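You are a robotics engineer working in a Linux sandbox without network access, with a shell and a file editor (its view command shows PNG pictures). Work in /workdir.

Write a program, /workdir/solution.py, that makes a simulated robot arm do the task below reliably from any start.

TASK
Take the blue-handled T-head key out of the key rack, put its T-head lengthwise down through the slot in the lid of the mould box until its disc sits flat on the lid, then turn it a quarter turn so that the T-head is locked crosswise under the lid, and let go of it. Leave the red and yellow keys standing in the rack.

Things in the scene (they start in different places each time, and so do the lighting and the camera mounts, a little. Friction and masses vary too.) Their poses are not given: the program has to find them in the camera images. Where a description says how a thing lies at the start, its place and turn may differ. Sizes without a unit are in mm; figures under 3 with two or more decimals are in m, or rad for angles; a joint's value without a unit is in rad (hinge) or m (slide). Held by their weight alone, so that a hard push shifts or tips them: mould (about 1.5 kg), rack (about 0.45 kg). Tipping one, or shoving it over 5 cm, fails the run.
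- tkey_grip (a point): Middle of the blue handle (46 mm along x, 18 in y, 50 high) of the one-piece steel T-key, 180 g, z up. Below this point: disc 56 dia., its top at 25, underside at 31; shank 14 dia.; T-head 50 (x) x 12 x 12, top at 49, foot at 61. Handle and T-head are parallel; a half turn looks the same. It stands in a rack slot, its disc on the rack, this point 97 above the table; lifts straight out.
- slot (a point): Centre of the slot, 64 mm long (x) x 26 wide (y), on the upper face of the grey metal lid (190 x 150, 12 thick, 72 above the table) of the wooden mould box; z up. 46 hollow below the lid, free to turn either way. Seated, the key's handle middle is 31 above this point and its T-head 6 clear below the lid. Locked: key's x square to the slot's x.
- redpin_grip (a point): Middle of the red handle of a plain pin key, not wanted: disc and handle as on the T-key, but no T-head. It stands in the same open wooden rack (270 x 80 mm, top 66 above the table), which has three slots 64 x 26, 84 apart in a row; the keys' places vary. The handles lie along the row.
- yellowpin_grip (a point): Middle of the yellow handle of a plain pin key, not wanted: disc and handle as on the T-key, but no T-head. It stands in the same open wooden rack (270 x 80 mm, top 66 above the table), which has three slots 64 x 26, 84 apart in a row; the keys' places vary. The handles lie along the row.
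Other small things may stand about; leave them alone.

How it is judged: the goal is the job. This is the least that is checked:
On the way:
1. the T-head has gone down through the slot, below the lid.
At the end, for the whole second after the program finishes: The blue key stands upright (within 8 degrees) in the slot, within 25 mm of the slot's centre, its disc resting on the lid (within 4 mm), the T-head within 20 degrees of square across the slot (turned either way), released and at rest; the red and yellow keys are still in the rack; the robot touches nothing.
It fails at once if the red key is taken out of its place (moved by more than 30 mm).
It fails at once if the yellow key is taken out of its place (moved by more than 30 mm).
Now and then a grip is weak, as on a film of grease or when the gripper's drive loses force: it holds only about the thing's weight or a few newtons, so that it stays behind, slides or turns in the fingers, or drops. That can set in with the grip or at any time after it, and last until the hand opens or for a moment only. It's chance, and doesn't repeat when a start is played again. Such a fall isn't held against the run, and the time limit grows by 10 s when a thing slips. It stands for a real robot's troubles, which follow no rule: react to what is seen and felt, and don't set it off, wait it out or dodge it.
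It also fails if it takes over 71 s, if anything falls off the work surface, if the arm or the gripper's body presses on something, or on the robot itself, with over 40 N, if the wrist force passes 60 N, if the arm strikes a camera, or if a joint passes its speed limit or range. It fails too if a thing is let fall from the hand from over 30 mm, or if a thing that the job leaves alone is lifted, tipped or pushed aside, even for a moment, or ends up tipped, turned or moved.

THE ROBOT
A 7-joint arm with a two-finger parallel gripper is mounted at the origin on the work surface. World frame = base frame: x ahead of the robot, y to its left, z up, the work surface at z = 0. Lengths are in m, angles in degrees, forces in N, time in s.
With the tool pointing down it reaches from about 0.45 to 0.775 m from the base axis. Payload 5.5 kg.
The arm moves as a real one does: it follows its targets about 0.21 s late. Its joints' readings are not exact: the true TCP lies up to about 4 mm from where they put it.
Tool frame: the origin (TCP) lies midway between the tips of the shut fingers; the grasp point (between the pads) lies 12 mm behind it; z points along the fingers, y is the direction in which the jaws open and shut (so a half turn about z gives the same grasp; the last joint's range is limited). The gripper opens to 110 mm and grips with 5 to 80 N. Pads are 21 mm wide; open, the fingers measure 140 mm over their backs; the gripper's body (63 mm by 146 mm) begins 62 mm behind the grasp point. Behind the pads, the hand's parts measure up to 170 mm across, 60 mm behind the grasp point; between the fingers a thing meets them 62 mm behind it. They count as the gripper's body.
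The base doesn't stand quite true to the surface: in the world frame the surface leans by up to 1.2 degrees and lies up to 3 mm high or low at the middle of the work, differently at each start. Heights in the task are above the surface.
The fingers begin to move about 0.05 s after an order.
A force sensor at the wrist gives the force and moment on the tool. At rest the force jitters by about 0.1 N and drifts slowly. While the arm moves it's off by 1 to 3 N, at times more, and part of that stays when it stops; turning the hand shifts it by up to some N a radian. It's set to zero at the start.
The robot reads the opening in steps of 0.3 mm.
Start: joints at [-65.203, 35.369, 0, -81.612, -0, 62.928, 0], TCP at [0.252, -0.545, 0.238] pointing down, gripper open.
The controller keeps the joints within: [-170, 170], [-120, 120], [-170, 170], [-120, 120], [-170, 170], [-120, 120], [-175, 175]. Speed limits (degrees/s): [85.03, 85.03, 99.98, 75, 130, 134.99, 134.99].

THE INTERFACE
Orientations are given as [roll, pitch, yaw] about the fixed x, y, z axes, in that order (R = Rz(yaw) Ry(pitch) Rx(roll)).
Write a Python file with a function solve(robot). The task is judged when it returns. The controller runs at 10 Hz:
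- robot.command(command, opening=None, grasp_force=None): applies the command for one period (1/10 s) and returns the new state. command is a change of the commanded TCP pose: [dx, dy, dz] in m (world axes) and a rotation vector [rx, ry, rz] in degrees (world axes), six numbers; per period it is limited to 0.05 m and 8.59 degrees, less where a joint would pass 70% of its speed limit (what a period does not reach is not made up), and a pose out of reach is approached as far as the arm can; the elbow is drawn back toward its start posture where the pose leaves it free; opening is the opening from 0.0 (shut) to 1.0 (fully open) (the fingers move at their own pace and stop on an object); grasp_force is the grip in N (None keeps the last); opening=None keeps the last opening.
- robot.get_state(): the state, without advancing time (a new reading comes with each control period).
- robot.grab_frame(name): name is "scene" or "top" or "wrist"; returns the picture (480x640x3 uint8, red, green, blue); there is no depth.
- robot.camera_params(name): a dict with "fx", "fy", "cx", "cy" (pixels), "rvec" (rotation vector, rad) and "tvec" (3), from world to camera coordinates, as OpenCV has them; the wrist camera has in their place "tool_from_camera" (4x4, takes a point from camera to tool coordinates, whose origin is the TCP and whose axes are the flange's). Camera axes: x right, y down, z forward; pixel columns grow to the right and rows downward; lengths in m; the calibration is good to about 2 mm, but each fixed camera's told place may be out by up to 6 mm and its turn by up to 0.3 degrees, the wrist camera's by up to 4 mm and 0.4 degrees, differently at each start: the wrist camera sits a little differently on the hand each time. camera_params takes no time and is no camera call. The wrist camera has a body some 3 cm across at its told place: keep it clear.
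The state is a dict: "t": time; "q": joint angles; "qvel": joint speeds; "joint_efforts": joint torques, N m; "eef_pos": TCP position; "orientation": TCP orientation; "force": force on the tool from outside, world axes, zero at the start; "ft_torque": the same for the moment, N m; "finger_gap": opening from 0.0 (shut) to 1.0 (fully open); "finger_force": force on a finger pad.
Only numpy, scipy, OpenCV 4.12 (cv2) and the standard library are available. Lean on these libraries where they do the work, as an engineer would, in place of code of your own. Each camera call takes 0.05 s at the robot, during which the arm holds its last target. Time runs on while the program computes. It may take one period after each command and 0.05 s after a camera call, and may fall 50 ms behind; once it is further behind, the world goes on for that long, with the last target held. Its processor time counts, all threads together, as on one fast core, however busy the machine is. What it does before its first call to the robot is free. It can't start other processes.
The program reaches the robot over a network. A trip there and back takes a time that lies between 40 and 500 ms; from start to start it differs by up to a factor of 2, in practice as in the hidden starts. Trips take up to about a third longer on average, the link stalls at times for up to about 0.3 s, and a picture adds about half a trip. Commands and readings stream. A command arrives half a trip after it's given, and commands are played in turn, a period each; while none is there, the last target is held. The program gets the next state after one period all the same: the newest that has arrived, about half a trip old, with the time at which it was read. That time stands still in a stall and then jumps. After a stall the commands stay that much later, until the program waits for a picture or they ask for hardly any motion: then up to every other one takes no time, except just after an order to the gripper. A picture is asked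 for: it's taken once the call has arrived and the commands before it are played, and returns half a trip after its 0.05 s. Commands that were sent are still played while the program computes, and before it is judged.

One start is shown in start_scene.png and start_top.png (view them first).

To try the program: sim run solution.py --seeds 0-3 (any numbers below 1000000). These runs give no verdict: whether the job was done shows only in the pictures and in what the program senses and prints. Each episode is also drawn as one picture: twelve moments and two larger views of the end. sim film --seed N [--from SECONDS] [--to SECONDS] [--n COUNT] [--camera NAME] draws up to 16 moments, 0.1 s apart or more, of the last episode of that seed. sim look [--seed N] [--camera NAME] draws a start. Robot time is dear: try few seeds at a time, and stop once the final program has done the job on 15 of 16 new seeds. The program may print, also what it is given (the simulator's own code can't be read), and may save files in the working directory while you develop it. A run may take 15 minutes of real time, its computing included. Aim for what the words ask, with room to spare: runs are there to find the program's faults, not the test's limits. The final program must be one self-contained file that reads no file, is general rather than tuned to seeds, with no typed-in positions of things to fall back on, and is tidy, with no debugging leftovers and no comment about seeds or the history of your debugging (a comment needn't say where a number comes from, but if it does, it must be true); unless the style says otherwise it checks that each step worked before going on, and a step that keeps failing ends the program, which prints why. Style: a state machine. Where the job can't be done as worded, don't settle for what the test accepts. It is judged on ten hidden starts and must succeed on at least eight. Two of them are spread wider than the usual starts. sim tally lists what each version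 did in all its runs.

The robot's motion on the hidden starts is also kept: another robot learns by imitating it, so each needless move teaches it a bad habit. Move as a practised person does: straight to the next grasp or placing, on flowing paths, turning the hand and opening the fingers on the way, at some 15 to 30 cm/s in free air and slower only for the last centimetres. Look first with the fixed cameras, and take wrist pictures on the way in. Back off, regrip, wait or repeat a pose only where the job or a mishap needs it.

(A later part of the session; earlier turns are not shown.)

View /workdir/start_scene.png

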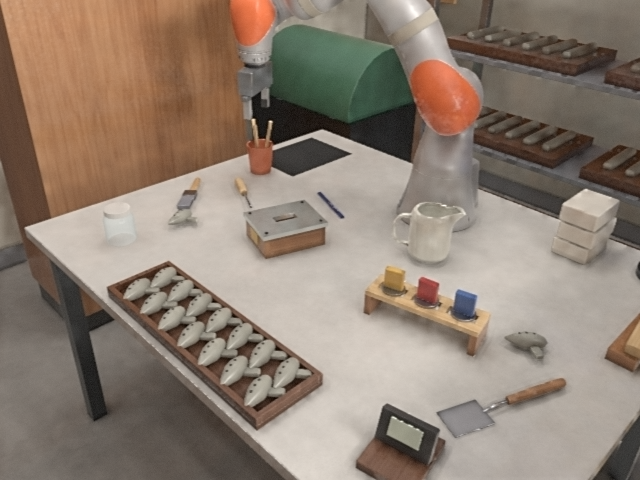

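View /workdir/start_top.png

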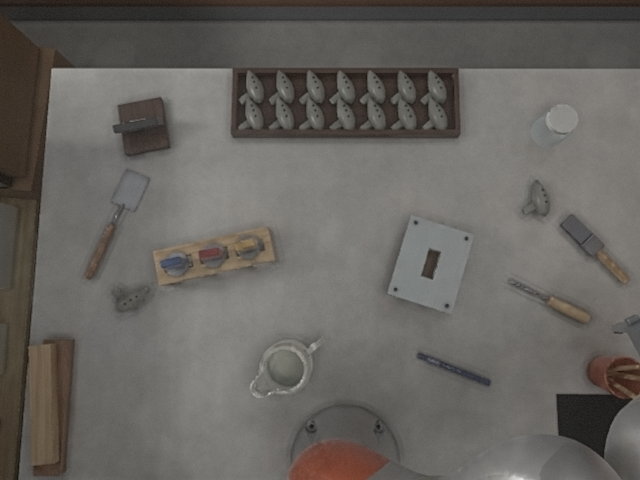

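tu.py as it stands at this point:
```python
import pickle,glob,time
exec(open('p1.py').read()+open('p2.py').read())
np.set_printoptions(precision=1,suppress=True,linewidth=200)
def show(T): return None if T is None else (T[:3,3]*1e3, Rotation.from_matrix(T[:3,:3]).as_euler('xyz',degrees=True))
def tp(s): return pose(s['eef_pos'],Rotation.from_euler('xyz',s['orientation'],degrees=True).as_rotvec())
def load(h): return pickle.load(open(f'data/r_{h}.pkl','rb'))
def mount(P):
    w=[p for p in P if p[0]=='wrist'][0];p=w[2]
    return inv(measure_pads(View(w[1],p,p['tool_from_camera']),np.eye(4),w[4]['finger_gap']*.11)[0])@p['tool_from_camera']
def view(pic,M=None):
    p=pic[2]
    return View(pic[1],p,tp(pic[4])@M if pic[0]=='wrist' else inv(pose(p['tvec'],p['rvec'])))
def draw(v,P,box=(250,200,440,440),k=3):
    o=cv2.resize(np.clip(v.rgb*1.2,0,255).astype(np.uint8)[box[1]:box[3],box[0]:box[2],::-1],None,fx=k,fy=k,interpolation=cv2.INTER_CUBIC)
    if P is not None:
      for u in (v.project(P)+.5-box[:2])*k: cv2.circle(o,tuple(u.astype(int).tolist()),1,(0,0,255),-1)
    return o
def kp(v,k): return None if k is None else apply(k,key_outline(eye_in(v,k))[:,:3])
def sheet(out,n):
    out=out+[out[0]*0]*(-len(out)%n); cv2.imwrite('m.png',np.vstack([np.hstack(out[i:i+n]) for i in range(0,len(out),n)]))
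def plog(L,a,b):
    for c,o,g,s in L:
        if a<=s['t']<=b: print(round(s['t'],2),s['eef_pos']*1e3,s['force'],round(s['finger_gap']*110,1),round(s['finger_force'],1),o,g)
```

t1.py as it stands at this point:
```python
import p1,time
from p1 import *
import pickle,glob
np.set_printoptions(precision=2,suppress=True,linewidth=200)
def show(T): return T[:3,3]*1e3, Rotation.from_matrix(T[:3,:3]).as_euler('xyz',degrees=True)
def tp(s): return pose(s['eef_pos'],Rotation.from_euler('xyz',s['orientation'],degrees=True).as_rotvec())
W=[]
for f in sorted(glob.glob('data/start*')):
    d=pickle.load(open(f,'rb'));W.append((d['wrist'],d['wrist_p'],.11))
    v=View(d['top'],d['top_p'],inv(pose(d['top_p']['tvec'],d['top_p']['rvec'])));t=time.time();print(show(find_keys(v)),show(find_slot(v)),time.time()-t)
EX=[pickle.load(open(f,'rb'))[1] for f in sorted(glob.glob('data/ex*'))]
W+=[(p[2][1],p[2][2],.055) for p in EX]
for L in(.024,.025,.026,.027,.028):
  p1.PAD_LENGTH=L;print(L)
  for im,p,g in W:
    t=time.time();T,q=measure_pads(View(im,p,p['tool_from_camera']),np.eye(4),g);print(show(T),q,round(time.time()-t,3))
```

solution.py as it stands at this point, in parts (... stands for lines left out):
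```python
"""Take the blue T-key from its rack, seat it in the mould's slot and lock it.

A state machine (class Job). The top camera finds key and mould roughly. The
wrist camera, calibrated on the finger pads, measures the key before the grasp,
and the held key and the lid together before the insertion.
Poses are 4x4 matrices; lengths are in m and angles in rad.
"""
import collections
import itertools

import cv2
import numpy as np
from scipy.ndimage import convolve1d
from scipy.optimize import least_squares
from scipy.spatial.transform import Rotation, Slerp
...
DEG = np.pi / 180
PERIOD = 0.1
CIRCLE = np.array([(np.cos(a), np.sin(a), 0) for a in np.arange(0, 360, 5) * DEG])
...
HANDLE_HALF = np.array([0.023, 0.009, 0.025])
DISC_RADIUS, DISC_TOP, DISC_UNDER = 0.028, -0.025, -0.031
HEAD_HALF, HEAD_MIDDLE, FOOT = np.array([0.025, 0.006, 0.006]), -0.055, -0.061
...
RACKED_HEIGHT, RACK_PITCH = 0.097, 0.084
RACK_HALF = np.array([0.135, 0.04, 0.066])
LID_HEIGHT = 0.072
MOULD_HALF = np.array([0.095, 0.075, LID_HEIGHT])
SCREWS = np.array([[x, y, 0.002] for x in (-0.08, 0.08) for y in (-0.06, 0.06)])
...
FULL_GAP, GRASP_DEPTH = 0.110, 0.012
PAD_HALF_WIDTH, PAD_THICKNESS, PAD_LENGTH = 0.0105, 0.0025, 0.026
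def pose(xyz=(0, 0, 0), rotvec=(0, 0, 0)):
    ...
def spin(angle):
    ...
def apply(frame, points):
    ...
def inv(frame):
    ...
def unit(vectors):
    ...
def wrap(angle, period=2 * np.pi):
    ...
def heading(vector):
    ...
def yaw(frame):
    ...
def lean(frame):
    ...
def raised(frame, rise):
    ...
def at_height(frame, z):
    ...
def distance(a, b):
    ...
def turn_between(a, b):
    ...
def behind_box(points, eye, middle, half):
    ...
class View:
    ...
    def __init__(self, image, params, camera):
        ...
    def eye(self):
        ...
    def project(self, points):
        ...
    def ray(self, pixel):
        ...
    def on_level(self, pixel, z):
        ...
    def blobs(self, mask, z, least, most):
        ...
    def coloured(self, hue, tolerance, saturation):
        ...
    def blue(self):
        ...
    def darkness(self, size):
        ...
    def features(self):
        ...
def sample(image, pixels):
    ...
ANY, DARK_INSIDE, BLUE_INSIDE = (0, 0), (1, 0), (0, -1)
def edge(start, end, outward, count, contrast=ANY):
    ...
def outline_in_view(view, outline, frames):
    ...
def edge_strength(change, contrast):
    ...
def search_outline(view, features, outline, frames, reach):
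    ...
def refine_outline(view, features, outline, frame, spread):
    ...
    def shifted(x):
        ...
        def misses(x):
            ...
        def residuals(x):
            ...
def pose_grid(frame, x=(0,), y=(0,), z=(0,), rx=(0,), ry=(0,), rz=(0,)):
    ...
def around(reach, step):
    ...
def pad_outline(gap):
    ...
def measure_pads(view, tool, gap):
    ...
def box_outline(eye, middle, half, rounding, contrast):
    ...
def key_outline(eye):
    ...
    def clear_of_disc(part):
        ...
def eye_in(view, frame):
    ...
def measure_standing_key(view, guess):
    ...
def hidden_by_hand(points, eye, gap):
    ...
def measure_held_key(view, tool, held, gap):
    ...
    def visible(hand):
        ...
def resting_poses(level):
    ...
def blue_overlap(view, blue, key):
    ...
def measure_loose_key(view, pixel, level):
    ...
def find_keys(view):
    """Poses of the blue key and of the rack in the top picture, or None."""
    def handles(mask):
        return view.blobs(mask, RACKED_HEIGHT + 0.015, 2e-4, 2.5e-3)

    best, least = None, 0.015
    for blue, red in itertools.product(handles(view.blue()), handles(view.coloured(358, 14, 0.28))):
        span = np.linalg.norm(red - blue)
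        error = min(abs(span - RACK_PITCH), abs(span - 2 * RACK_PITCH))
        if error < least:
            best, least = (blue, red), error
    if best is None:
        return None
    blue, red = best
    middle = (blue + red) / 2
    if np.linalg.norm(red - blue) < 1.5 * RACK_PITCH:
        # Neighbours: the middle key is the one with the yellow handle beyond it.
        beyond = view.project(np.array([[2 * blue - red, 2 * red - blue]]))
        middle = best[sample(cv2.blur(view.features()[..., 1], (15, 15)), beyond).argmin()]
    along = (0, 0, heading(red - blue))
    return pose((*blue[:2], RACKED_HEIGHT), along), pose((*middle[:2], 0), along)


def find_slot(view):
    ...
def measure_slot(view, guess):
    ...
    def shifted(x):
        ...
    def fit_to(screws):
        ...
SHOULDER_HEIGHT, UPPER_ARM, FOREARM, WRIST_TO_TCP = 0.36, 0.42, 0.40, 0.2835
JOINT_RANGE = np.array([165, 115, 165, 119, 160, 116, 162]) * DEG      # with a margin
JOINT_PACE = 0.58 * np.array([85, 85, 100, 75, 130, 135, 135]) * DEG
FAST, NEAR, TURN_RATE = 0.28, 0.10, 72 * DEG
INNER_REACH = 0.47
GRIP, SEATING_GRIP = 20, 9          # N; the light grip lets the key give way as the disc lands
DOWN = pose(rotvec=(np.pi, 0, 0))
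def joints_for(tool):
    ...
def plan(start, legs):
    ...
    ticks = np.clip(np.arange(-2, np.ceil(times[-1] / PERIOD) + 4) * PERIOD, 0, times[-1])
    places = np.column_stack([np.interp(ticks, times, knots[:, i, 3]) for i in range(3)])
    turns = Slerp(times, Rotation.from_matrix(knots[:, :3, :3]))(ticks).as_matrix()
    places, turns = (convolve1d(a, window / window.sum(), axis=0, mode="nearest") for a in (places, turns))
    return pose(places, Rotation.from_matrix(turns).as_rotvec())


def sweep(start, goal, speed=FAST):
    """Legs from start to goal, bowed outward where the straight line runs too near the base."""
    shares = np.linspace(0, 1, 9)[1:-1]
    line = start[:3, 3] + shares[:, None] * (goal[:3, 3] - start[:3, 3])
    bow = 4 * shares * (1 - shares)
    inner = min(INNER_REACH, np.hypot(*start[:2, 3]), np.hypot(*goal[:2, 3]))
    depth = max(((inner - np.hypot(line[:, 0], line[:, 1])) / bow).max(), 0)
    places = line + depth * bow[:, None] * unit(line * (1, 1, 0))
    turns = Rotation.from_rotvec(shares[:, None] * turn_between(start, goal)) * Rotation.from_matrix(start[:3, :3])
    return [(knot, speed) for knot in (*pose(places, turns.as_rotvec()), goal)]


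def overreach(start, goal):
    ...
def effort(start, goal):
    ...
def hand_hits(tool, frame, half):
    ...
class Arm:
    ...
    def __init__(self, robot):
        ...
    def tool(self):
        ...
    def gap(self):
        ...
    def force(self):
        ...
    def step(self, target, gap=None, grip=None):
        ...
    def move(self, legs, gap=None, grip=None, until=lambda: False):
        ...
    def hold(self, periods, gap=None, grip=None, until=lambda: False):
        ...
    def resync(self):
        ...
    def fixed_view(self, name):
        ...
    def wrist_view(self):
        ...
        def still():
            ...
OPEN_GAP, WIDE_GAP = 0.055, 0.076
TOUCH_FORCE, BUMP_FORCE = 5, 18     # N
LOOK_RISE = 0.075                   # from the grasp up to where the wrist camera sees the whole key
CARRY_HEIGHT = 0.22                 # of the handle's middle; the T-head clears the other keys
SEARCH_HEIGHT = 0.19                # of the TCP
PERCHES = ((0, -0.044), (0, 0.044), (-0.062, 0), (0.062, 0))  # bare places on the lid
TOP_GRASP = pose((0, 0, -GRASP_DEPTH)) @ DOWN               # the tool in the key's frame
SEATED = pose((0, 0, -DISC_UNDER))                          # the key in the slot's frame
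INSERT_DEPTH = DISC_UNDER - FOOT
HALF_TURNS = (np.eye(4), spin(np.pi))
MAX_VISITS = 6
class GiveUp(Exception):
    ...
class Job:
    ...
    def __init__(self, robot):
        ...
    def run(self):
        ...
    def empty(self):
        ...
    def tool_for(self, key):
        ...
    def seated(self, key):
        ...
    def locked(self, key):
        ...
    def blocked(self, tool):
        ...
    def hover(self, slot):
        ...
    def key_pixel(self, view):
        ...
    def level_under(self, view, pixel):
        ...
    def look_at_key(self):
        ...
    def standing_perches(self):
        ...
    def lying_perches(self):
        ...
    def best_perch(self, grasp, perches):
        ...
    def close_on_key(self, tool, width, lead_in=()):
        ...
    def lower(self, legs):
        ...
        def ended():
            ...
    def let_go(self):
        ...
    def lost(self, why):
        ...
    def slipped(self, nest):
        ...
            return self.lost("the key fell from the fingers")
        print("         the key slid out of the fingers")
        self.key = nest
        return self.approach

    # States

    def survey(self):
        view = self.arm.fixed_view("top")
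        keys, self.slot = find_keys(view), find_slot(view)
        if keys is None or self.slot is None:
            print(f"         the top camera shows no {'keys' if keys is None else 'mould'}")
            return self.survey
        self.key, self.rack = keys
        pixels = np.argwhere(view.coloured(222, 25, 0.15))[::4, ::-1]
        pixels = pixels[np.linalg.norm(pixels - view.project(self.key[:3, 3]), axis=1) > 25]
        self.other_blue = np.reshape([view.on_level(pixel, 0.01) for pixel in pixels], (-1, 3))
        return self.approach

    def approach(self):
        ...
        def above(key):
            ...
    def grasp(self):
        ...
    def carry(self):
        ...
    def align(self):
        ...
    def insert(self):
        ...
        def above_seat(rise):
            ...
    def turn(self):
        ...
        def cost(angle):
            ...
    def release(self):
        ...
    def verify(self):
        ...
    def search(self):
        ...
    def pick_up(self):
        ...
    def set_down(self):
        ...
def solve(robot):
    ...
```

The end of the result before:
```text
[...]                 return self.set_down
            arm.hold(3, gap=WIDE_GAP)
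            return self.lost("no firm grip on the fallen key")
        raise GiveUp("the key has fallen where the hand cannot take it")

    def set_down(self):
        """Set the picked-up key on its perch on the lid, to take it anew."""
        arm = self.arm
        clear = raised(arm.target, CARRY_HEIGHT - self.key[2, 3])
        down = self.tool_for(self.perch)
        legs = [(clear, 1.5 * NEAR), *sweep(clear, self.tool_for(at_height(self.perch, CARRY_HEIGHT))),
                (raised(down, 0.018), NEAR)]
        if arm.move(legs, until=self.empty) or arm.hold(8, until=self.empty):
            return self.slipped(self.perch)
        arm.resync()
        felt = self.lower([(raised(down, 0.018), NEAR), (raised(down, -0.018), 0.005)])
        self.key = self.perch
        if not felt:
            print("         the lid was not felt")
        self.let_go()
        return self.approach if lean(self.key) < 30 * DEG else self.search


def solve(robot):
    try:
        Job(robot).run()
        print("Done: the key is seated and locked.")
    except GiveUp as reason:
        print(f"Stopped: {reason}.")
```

```bash
cd /workdir; sed -i '/^PERCHES/d; s/def sweep(start, goal, speed=FAST)/def sweep(start, goal)/; s/return \[(knot, speed) for knot in/return [(knot, FAST) for knot in/' p2.py; cat p1.py p2.py | grep -v DBG > solution.py; sim run solution.py --seeds 200-207 | grep -vE " s  (survey|approach|grasp|carry|align|insert|turn|release|verify)"
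```

```text
seed 200: ran (19.56 s, 0.15 s of it while the program computed)
  peaks (forces smoothed over 0.04 s; joint_speed as a share of its limit): {'wrist_N': 17.67, 'joint_speed': 0.55}
  printed:
    Done: the key is seated and locked.
seed 201: ran (21.52 s, 0.15 s of it while the program computed)
  peaks (forces smoothed over 0.04 s; joint_speed as a share of its limit): {'wrist_N': 16.24, 'joint_speed': 0.47}
  printed:
    Done: the key is seated and locked.
seed 202: ran (19.64 s, 0.12 s of it while the program computed)
  peaks (forces smoothed over 0.04 s; joint_speed as a share of its limit): {'wrist_N': 19.79, 'joint_speed': 0.57}
  printed:
    Done: the key is seated and locked.
seed 203: ran (20.12 s, 0.22 s of it while the program computed)
  peaks (forces smoothed over 0.04 s; joint_speed as a share of its limit): {'wrist_N': 19.3, 'joint_speed': 0.55}
  printed:
    Done: the key is seated and locked.
seed 204: ran (20.52 s, 0.14 s of it while the program computed)
  peaks (forces smoothed over 0.04 s; joint_speed as a share of its limit): {'wrist_N': 17.09, 'joint_speed': 0.55}
  printed:
    Done: the key is seated and locked.
seed 205: ran (21.52 s, 0.18 s of it while the program computed)
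  peaks (forces smoothed over 0.04 s; joint_speed as a share of its limit): {'wrist_N': 16.09, 'joint_speed': 0.52}
  printed:
    Done: the key is seated and locked.
seed 206: ran (24.83 s, 0.3 s of it while the program computed)
  peaks (forces smoothed over 0.04 s; joint_speed as a share of its limit): {'wrist_N': 18.5, 'joint_speed': 0.52}
  printed:
             the key slid out of the fingers
    Done: the key is seated and locked.
seed 207: ran (18.89 s, 0.17 s of it while the program computed)
  peaks (forces smoothed over 0.04 s; joint_speed as a share of its limit): {'wrist_N': 18.54, 'joint_speed': 0.47}
  printed:
    Done: the key is seated and locked.
seed 200 drawn, picture: /workdir/pics/film_52_200.png
seed 201 drawn, picture: /workdir/pics/film_52_201.png
seed 202 drawn, picture: /workdir/pics/film_52_202.png
seed 203 drawn, picture: /workdir/pics/film_52_203.png
seed 204 drawn, picture: /workdir/pics/film_52_204.png
seed 205 drawn, picture: /workdir/pics/film_52_205.png
seed 206 drawn, picture: /workdir/pics/film_52_206.png
seed 207 drawn, picture: /workdir/pics/film_52_207.png
8 run
```

```bash
cd /workdir; sim run solution.py --seeds 208-215 | grep -vE " s  (survey|approach|grasp|carry|align|insert|turn|release|verify)|drawn"; python3 -c "
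import cv2,glob,numpy as np
I=[cv2.resize(cv2.imread(glob.glob(f'pics/film_*_{s}.png')[0])[675:],None,fx=.55,fy=.55,interpolation=cv2.INTER_AREA) for s in range(200,216)];I+=[I[0]*0]*2
cv2.imwrite('m.png',np.vstack([np.hstack(I[i:i+3]) for i in range(0,18,3)]))"; sim film --seed 206 --from 5 --to 14 --n 16 --camera wrist; sim tally
```

View /workdir/m.png

```text
seed 208: ran (20.11 s, 0.25 s of it while the program computed)
  peaks (forces smoothed over 0.04 s; joint_speed as a share of its limit): {'wrist_N': 19.69, 'joint_speed': 0.55}
  printed:
    Done: the key is seated and locked.
seed 209: ran (21.44 s, 0.39 s of it while the program computed)
  peaks (forces smoothed over 0.04 s; joint_speed as a share of its limit): {'wrist_N': 19.44, 'joint_speed': 0.47}
  printed:
    Done: the key is seated and locked.
seed 210: ran (19.13 s, 0.2 s of it while the program computed)
  peaks (forces smoothed over 0.04 s; joint_speed as a share of its limit): {'wrist_N': 17.43, 'joint_speed': 0.56}
  printed:
    Done: the key is seated and locked.
seed 211: ran (21.59 s, 0.25 s of it while the program computed)
  peaks (forces smoothed over 0.04 s; joint_speed as a share of its limit): {'wrist_N': 16.57, 'joint_speed': 0.49}
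  printed:
    Done: the key is seated and locked.
seed 212: ran (19.63 s, 0.17 s of it while the program computed)
  peaks (forces smoothed over 0.04 s; joint_speed as a share of its limit): {'wrist_N': 17.26, 'joint_speed': 0.45}
  printed:
    Done: the key is seated and locked.
seed 213: ran (3.54 s, 0.05 s of it while the program computed)
  peaks (forces smoothed over 0.04 s; joint_speed as a share of its limit): {'wrist_N': 0.03, 'joint_speed': 0.0}
  printed:
             the top camera shows no keys
             the top camera shows no keys
             the top camera shows no keys
             the top camera shows no keys
             the top camera shows no keys
             the top camera shows no keys
    Stopped: still not done after 6 tries of 'survey'.
seed 214: ran (27.04 s, 0.22 s of it while the program computed)
  peaks (forces smoothed over 0.04 s; joint_speed as a share of its limit): {'wrist_N': 18.58, 'joint_speed': 0.54}
  printed:
             the key slid out of the fingers
    Done: the key is seated and locked.
seed 215: ran (20.59 s, 0.06 s of it while the program computed)
  peaks (forces smoothed over 0.04 s; joint_speed as a share of its limit): {'wrist_N': 19.62, 'joint_speed': 0.48}
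  printed:
    Done: the key is seated and locked.
8 run
picture: /workdir/pics/part_1_206.png
version 1, grab.py: 4 runs, on seeds 0-3; peak wrist force 0 N, highest fall 0 mm, largest shift of a thing to be left alone 0 mm
version 2, ex.py: 2 runs, on seeds 1-2; peak wrist force 41 N, highest fall 0 mm, largest shift of a thing to be left alone 0 mm
version 3, dev.py: 4 runs, on seeds 1-4; peak wrist force 37 N, highest fall 0 mm, largest shift of a thing to be left alone 0 mm
version 4, dev.py: 12 runs, on seeds 10-21; peak wrist force 18 N, highest fall 0 mm, largest shift of a thing to be left alone 0 mm
version 5, dev.py: 5 runs, on seeds 10-14; peak wrist force 17 N, highest fall 118 mm, largest shift of a thing to be left alone 0 mm
version 6, dev.py: 3 runs, on seeds 11-12,14; peak wrist force 20 N, highest fall 119 mm, largest shift of a thing to be left alone 0 mm
version 7, dev.py: 6 runs, on seeds 11,15-19; peak wrist force 63 N, highest fall 107 mm, largest shift of a thing to be left alone 4 mm
version 8, dev.py: 4 runs, on seeds 15-17,19; peak wrist force 62 N, highest fall 55 mm, largest shift of a thing to be left alone 5 mm
version 9, dev.py: 3 runs, on seeds 16-17,20; peak wrist force 52 N, highest fall 53 mm, largest shift of a thing to be left alone 0 mm
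version 10, dev.py: 1 runs, on seeds 16; peak wrist force 17 N, highest fall 54 mm, largest shift of a thing to be left alone 0 mm
version 11, solution.py as it stands: 16 runs, on seeds 200-215; peak wrist force 20 N, highest fall 0 mm, largest shift of a thing to be left alone 0 mm
Traceback (most recent call last):
  File "<string>", line 3, in <module>
    I=[cv2.resize(cv2.imread(glob.glob(f'pics/film_*_{s}.png')[0])[675:],None,fx=.55,fy=.55,interpolation=cv2.INTER_AREA) for s in range(200,216)];I+=[I[0]*0]*2
                             ~~~~~~~~~~~~~~~~~~~~~~~~~~~~~~~~~^^^
IndexError: list index out of range
```

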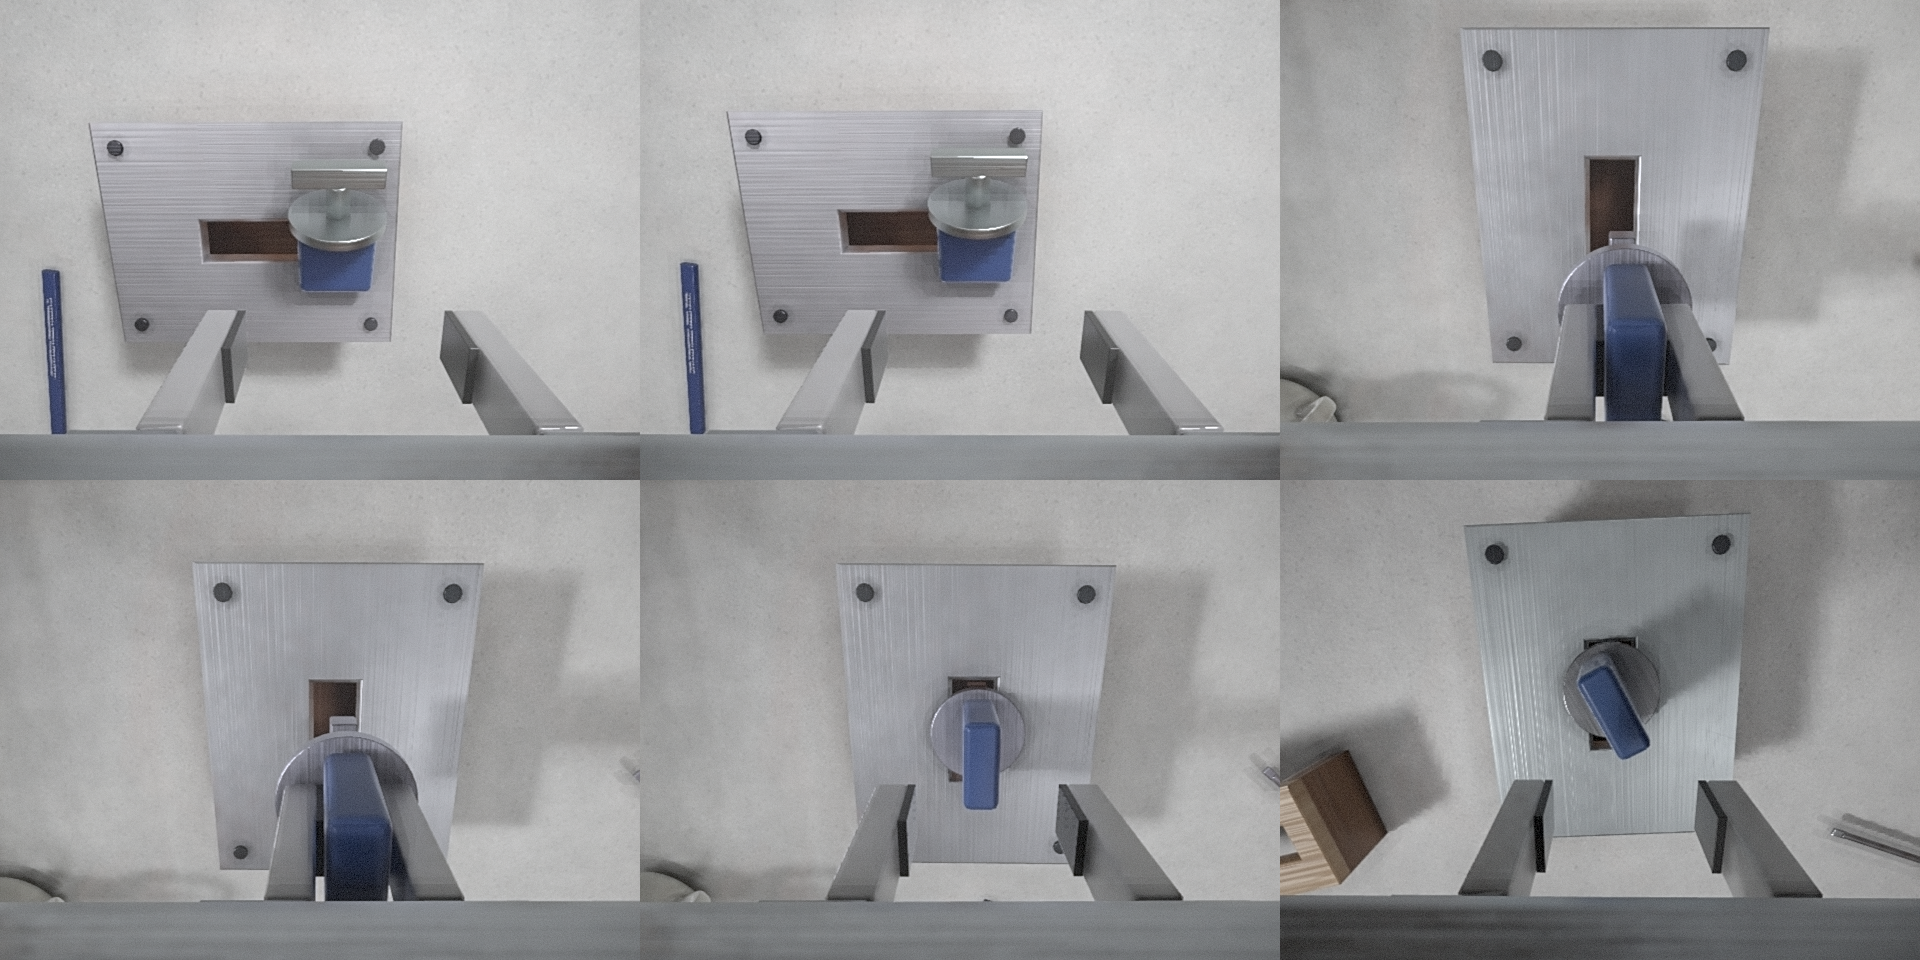

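```bash
cd /workdir; python3 -c "
import cv2,glob,numpy as np
I=[cv2.resize(cv2.imread(glob.glob(f'pics/film_*_{s}.png')[0])[675:],None,fx=.55,fy=.55,interpolation=cv2.INTER_AREA) for s in range(200,216) if s!=213]
cv2.imwrite('e.png',np.vstack([np.hstack(I[i:i+3]) for i in range(0,15,3)]))"; f=$(sim look --seed 213 --camera top | awk '{print $2}'); g=$(sim look --seed 213 --camera scene | awk '{print $2}'); echo $f >> looks.txt; python3 -c "
from tu import *
p=load(674)[1][0][2];im=cv2.imread('$f');v=View(im[:,:,::-1],p,inv(pose(p['tvec'],p['rvec'])))
m=im.copy();m[v.blue()]=(255,0,0);m[v.coloured(358,14,.28)]=(0,0,255)
cv2.imwrite('m.png',np.vstack([np.hstack([im,cv2.imread('$g')]),np.hstack([cv2.resize(a[140:320,100:340],(640,480),interpolation=cv2.INTER_NEAREST) for a in(im,m)])]))"
```

View /workdir/m.png

View /workdir/e.png

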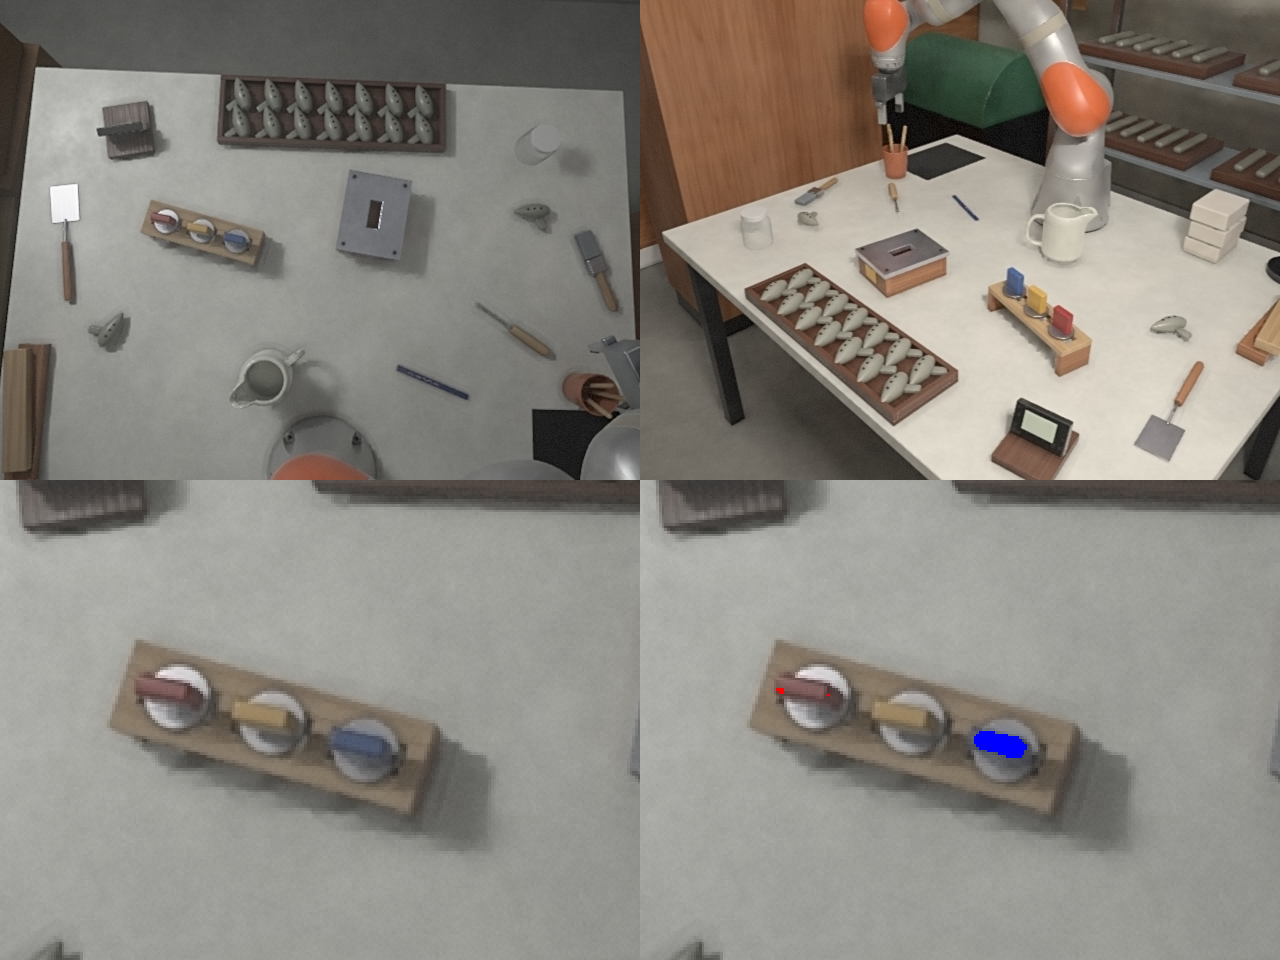

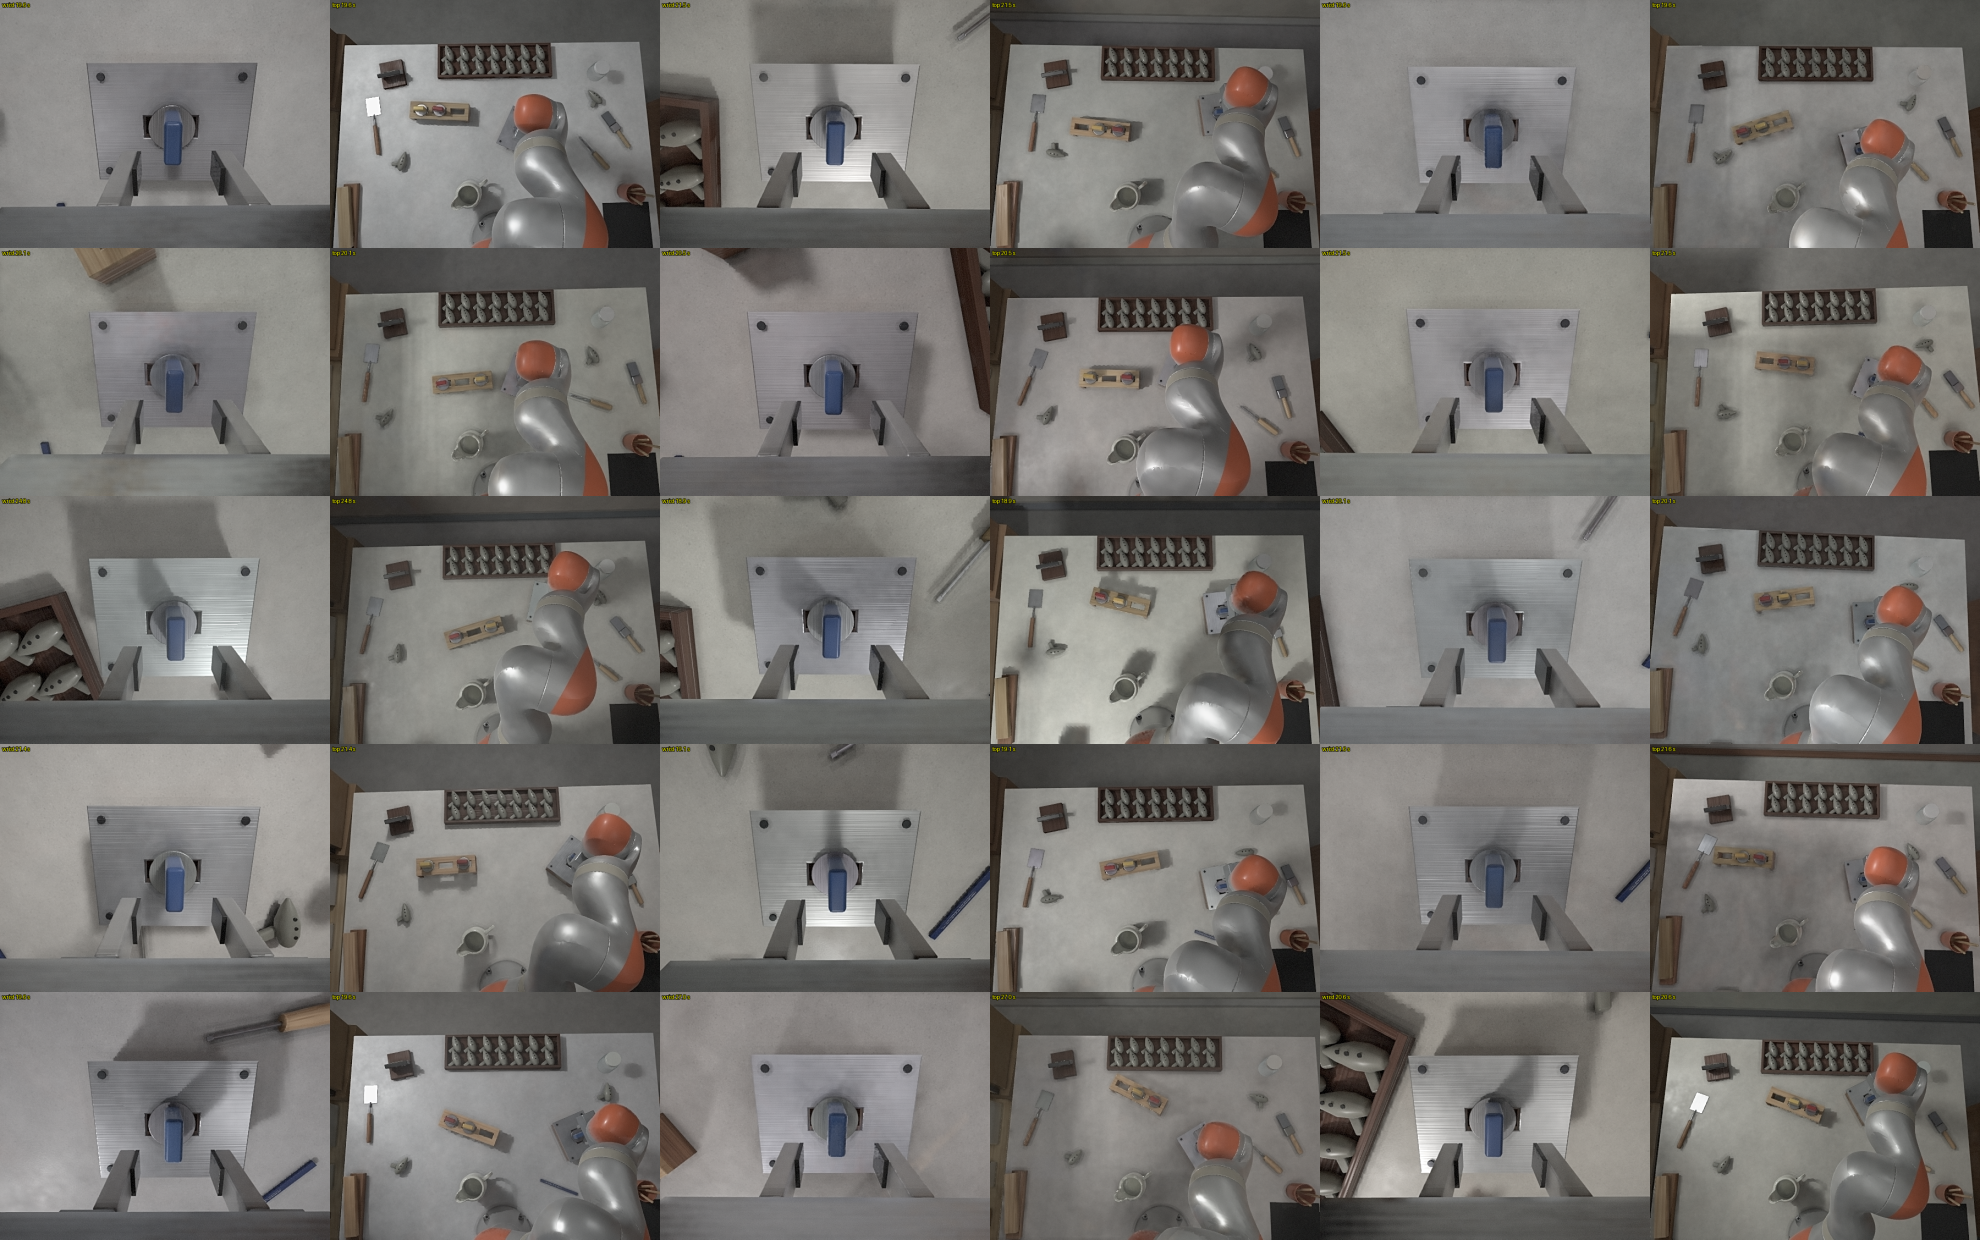

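```bash
cd /workdir; python3 - <<'E'
def rep(a,b):
    global s
    assert a in s,a
    s=s.replace(a,b)
s=open('p1.py').read()
rep('''of the rack in the top picture, or None."""
    def handles(mask):
        return view.blobs(mask, RACKED_HEIGHT + 0.015, 2e-4, 2.5e-3)''','''of the rack in a fixed camera's picture, or None."""
    # The steeper the view, the more of a handle's colour comes from its top face.
    level = RACKED_HEIGHT + 0.015 * view.camera[2, 2] ** 2

    def handles(mask):
        return view.blobs(mask, level, 3e-4, 3.5e-3)''')
rep("The top camera finds key and mould roughly. The\nwrist","The fixed cameras find key and mould roughly. The\nwrist")
open('p1.py','w').write(s)
s=open('p2.py').read()
rep('''    def survey(self):
''','''    def survey(self):
        """Find keys and mould from above; if glare hides the keys' colours, from the side."""
''')
rep('''        keys, self.slot = find_keys(view), find_slot(view)
''','''        self.slot = find_slot(view)
        keys = find_keys(view) or find_keys(self.arm.fixed_view("scene"))
''')
rep("the top camera shows no","the fixed cameras show no")
open('p2.py','w').write(s)
E
cat p1.py p2.py | grep -v DBG > solution.py
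for s in $(seq 100 111) 213; do sim look --seed $s --camera scene; done | awk '{print $2}' > looks2.txt
cat > t8.py <<'E'
from tu import *
def V(im,p): return View(im,p,inv(pose(p['tvec'],p['rvec'])))
for f in sorted(glob.glob('data/start*')):
    d=pickle.load(open(f,'rb'))
    for n in('top','scene'): k,r=find_keys(V(d[n],d[n+'_p']));print(n,show(k),r[:2,3]*1e3)
T=open('looks.txt').read().split()
print([f for f in T if find_keys(V(cv2.imread(f)[:,:,::-1],d['top_p'])) is None])
for a,b in zip(T[:12]+T[-1:],open('looks2.txt').read().split()):
    print([(lambda k: k and (k[0][:2,3]*1e3,round(yaw(k[0])/DEG)))(find_keys(V(cv2.imread(f)[:,:,::-1],d[n+'_p']))) for f,n in((a,'top'),(b,'scene'))])
E
python3 t8.py; sim run solution.py --seeds 213
```

```text
top (array([532.5, 308.6,  97. ]), array([  0. ,   0. , -97.2])) [522.2 226.7]
scene (array([532.7, 318.9,  97. ]), array([  0. ,   0. , -95.5])) [525.1 240.4]
top (array([599.9, 256.9,  97. ]), array([  0. ,   0. , 121.3])) [555.4 329.9]
scene (array([584.3, 253.7,  97. ]), array([  0.,   0., 124.])) [537.1 323.8]
top (array([528.9, 147.6,  97. ]), array([  0. ,   0. , -95.9])) [528.9 147.6]
scene (array([539.4, 159.6,  97. ]), array([  0. ,   0. , -94.2])) [539.4 159.6]
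top (array([610.9,  96.4,  97. ]), array([   0. ,    0. , -103.5])) [610.9  96.4]
scene (array([634.4, 104. ,  97. ]), array([   0.,    0., -105.])) [634.4 104. ]
['/workdir/pics/look_38.png']
[(array([654.6,  49.8]), 90), (array([688. ,  68.7]), 92)]
[(array([569.4, 241.3]), 102), (array([584.6, 285.5]), 101)]
[(array([466.1,  94.1]), 105), (array([487.9, 108.4]), 106)]
[(array([531.8,  18.6]), 95), (array([542.9,  32.5]), 94)]
[(array([523. , 251.9]), 104), (array([497.1, 243.1]), 105)]
[(array([572. , 211.4]), 83), (array([590. , 271.4]), 81)]
[(array([685.4, 205. ]), -102), (array([701.4, 241.4]), -105)]
[(array([662.8, 173.8]), -93), (array([649.4, 191.6]), -93)]
[(array([396.2, 219.2]), -63), (array([436.7, 257. ]), -60)]
[(array([568.4,  20.2]), 99), None]
[(array([461.7, 116.5]), 87), (array([492.3, 168.8]), 87)]
[(array([470.4, 178. ]), -89), (array([500. , 211.9]), -89)]
[None, None]
seed 213: ran (20.16 s, 0.09 s of it while the program computed)
  peaks (forces smoothed over 0.04 s; joint_speed as a share of its limit): {'wrist_N': 17.17, 'joint_speed': 0.55}
  printed:
      0.0 s  survey
      0.6 s  approach
      5.0 s  grasp
      7.0 s  carry
     10.0 s  align
     10.9 s  insert
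     14.2 s  turn
     16.1 s  release
     17.7 s  verify
    Done: the key is seated and locked.
seed 213 drawn, picture: /workdir/pics/film_61_213.png
1 run
```

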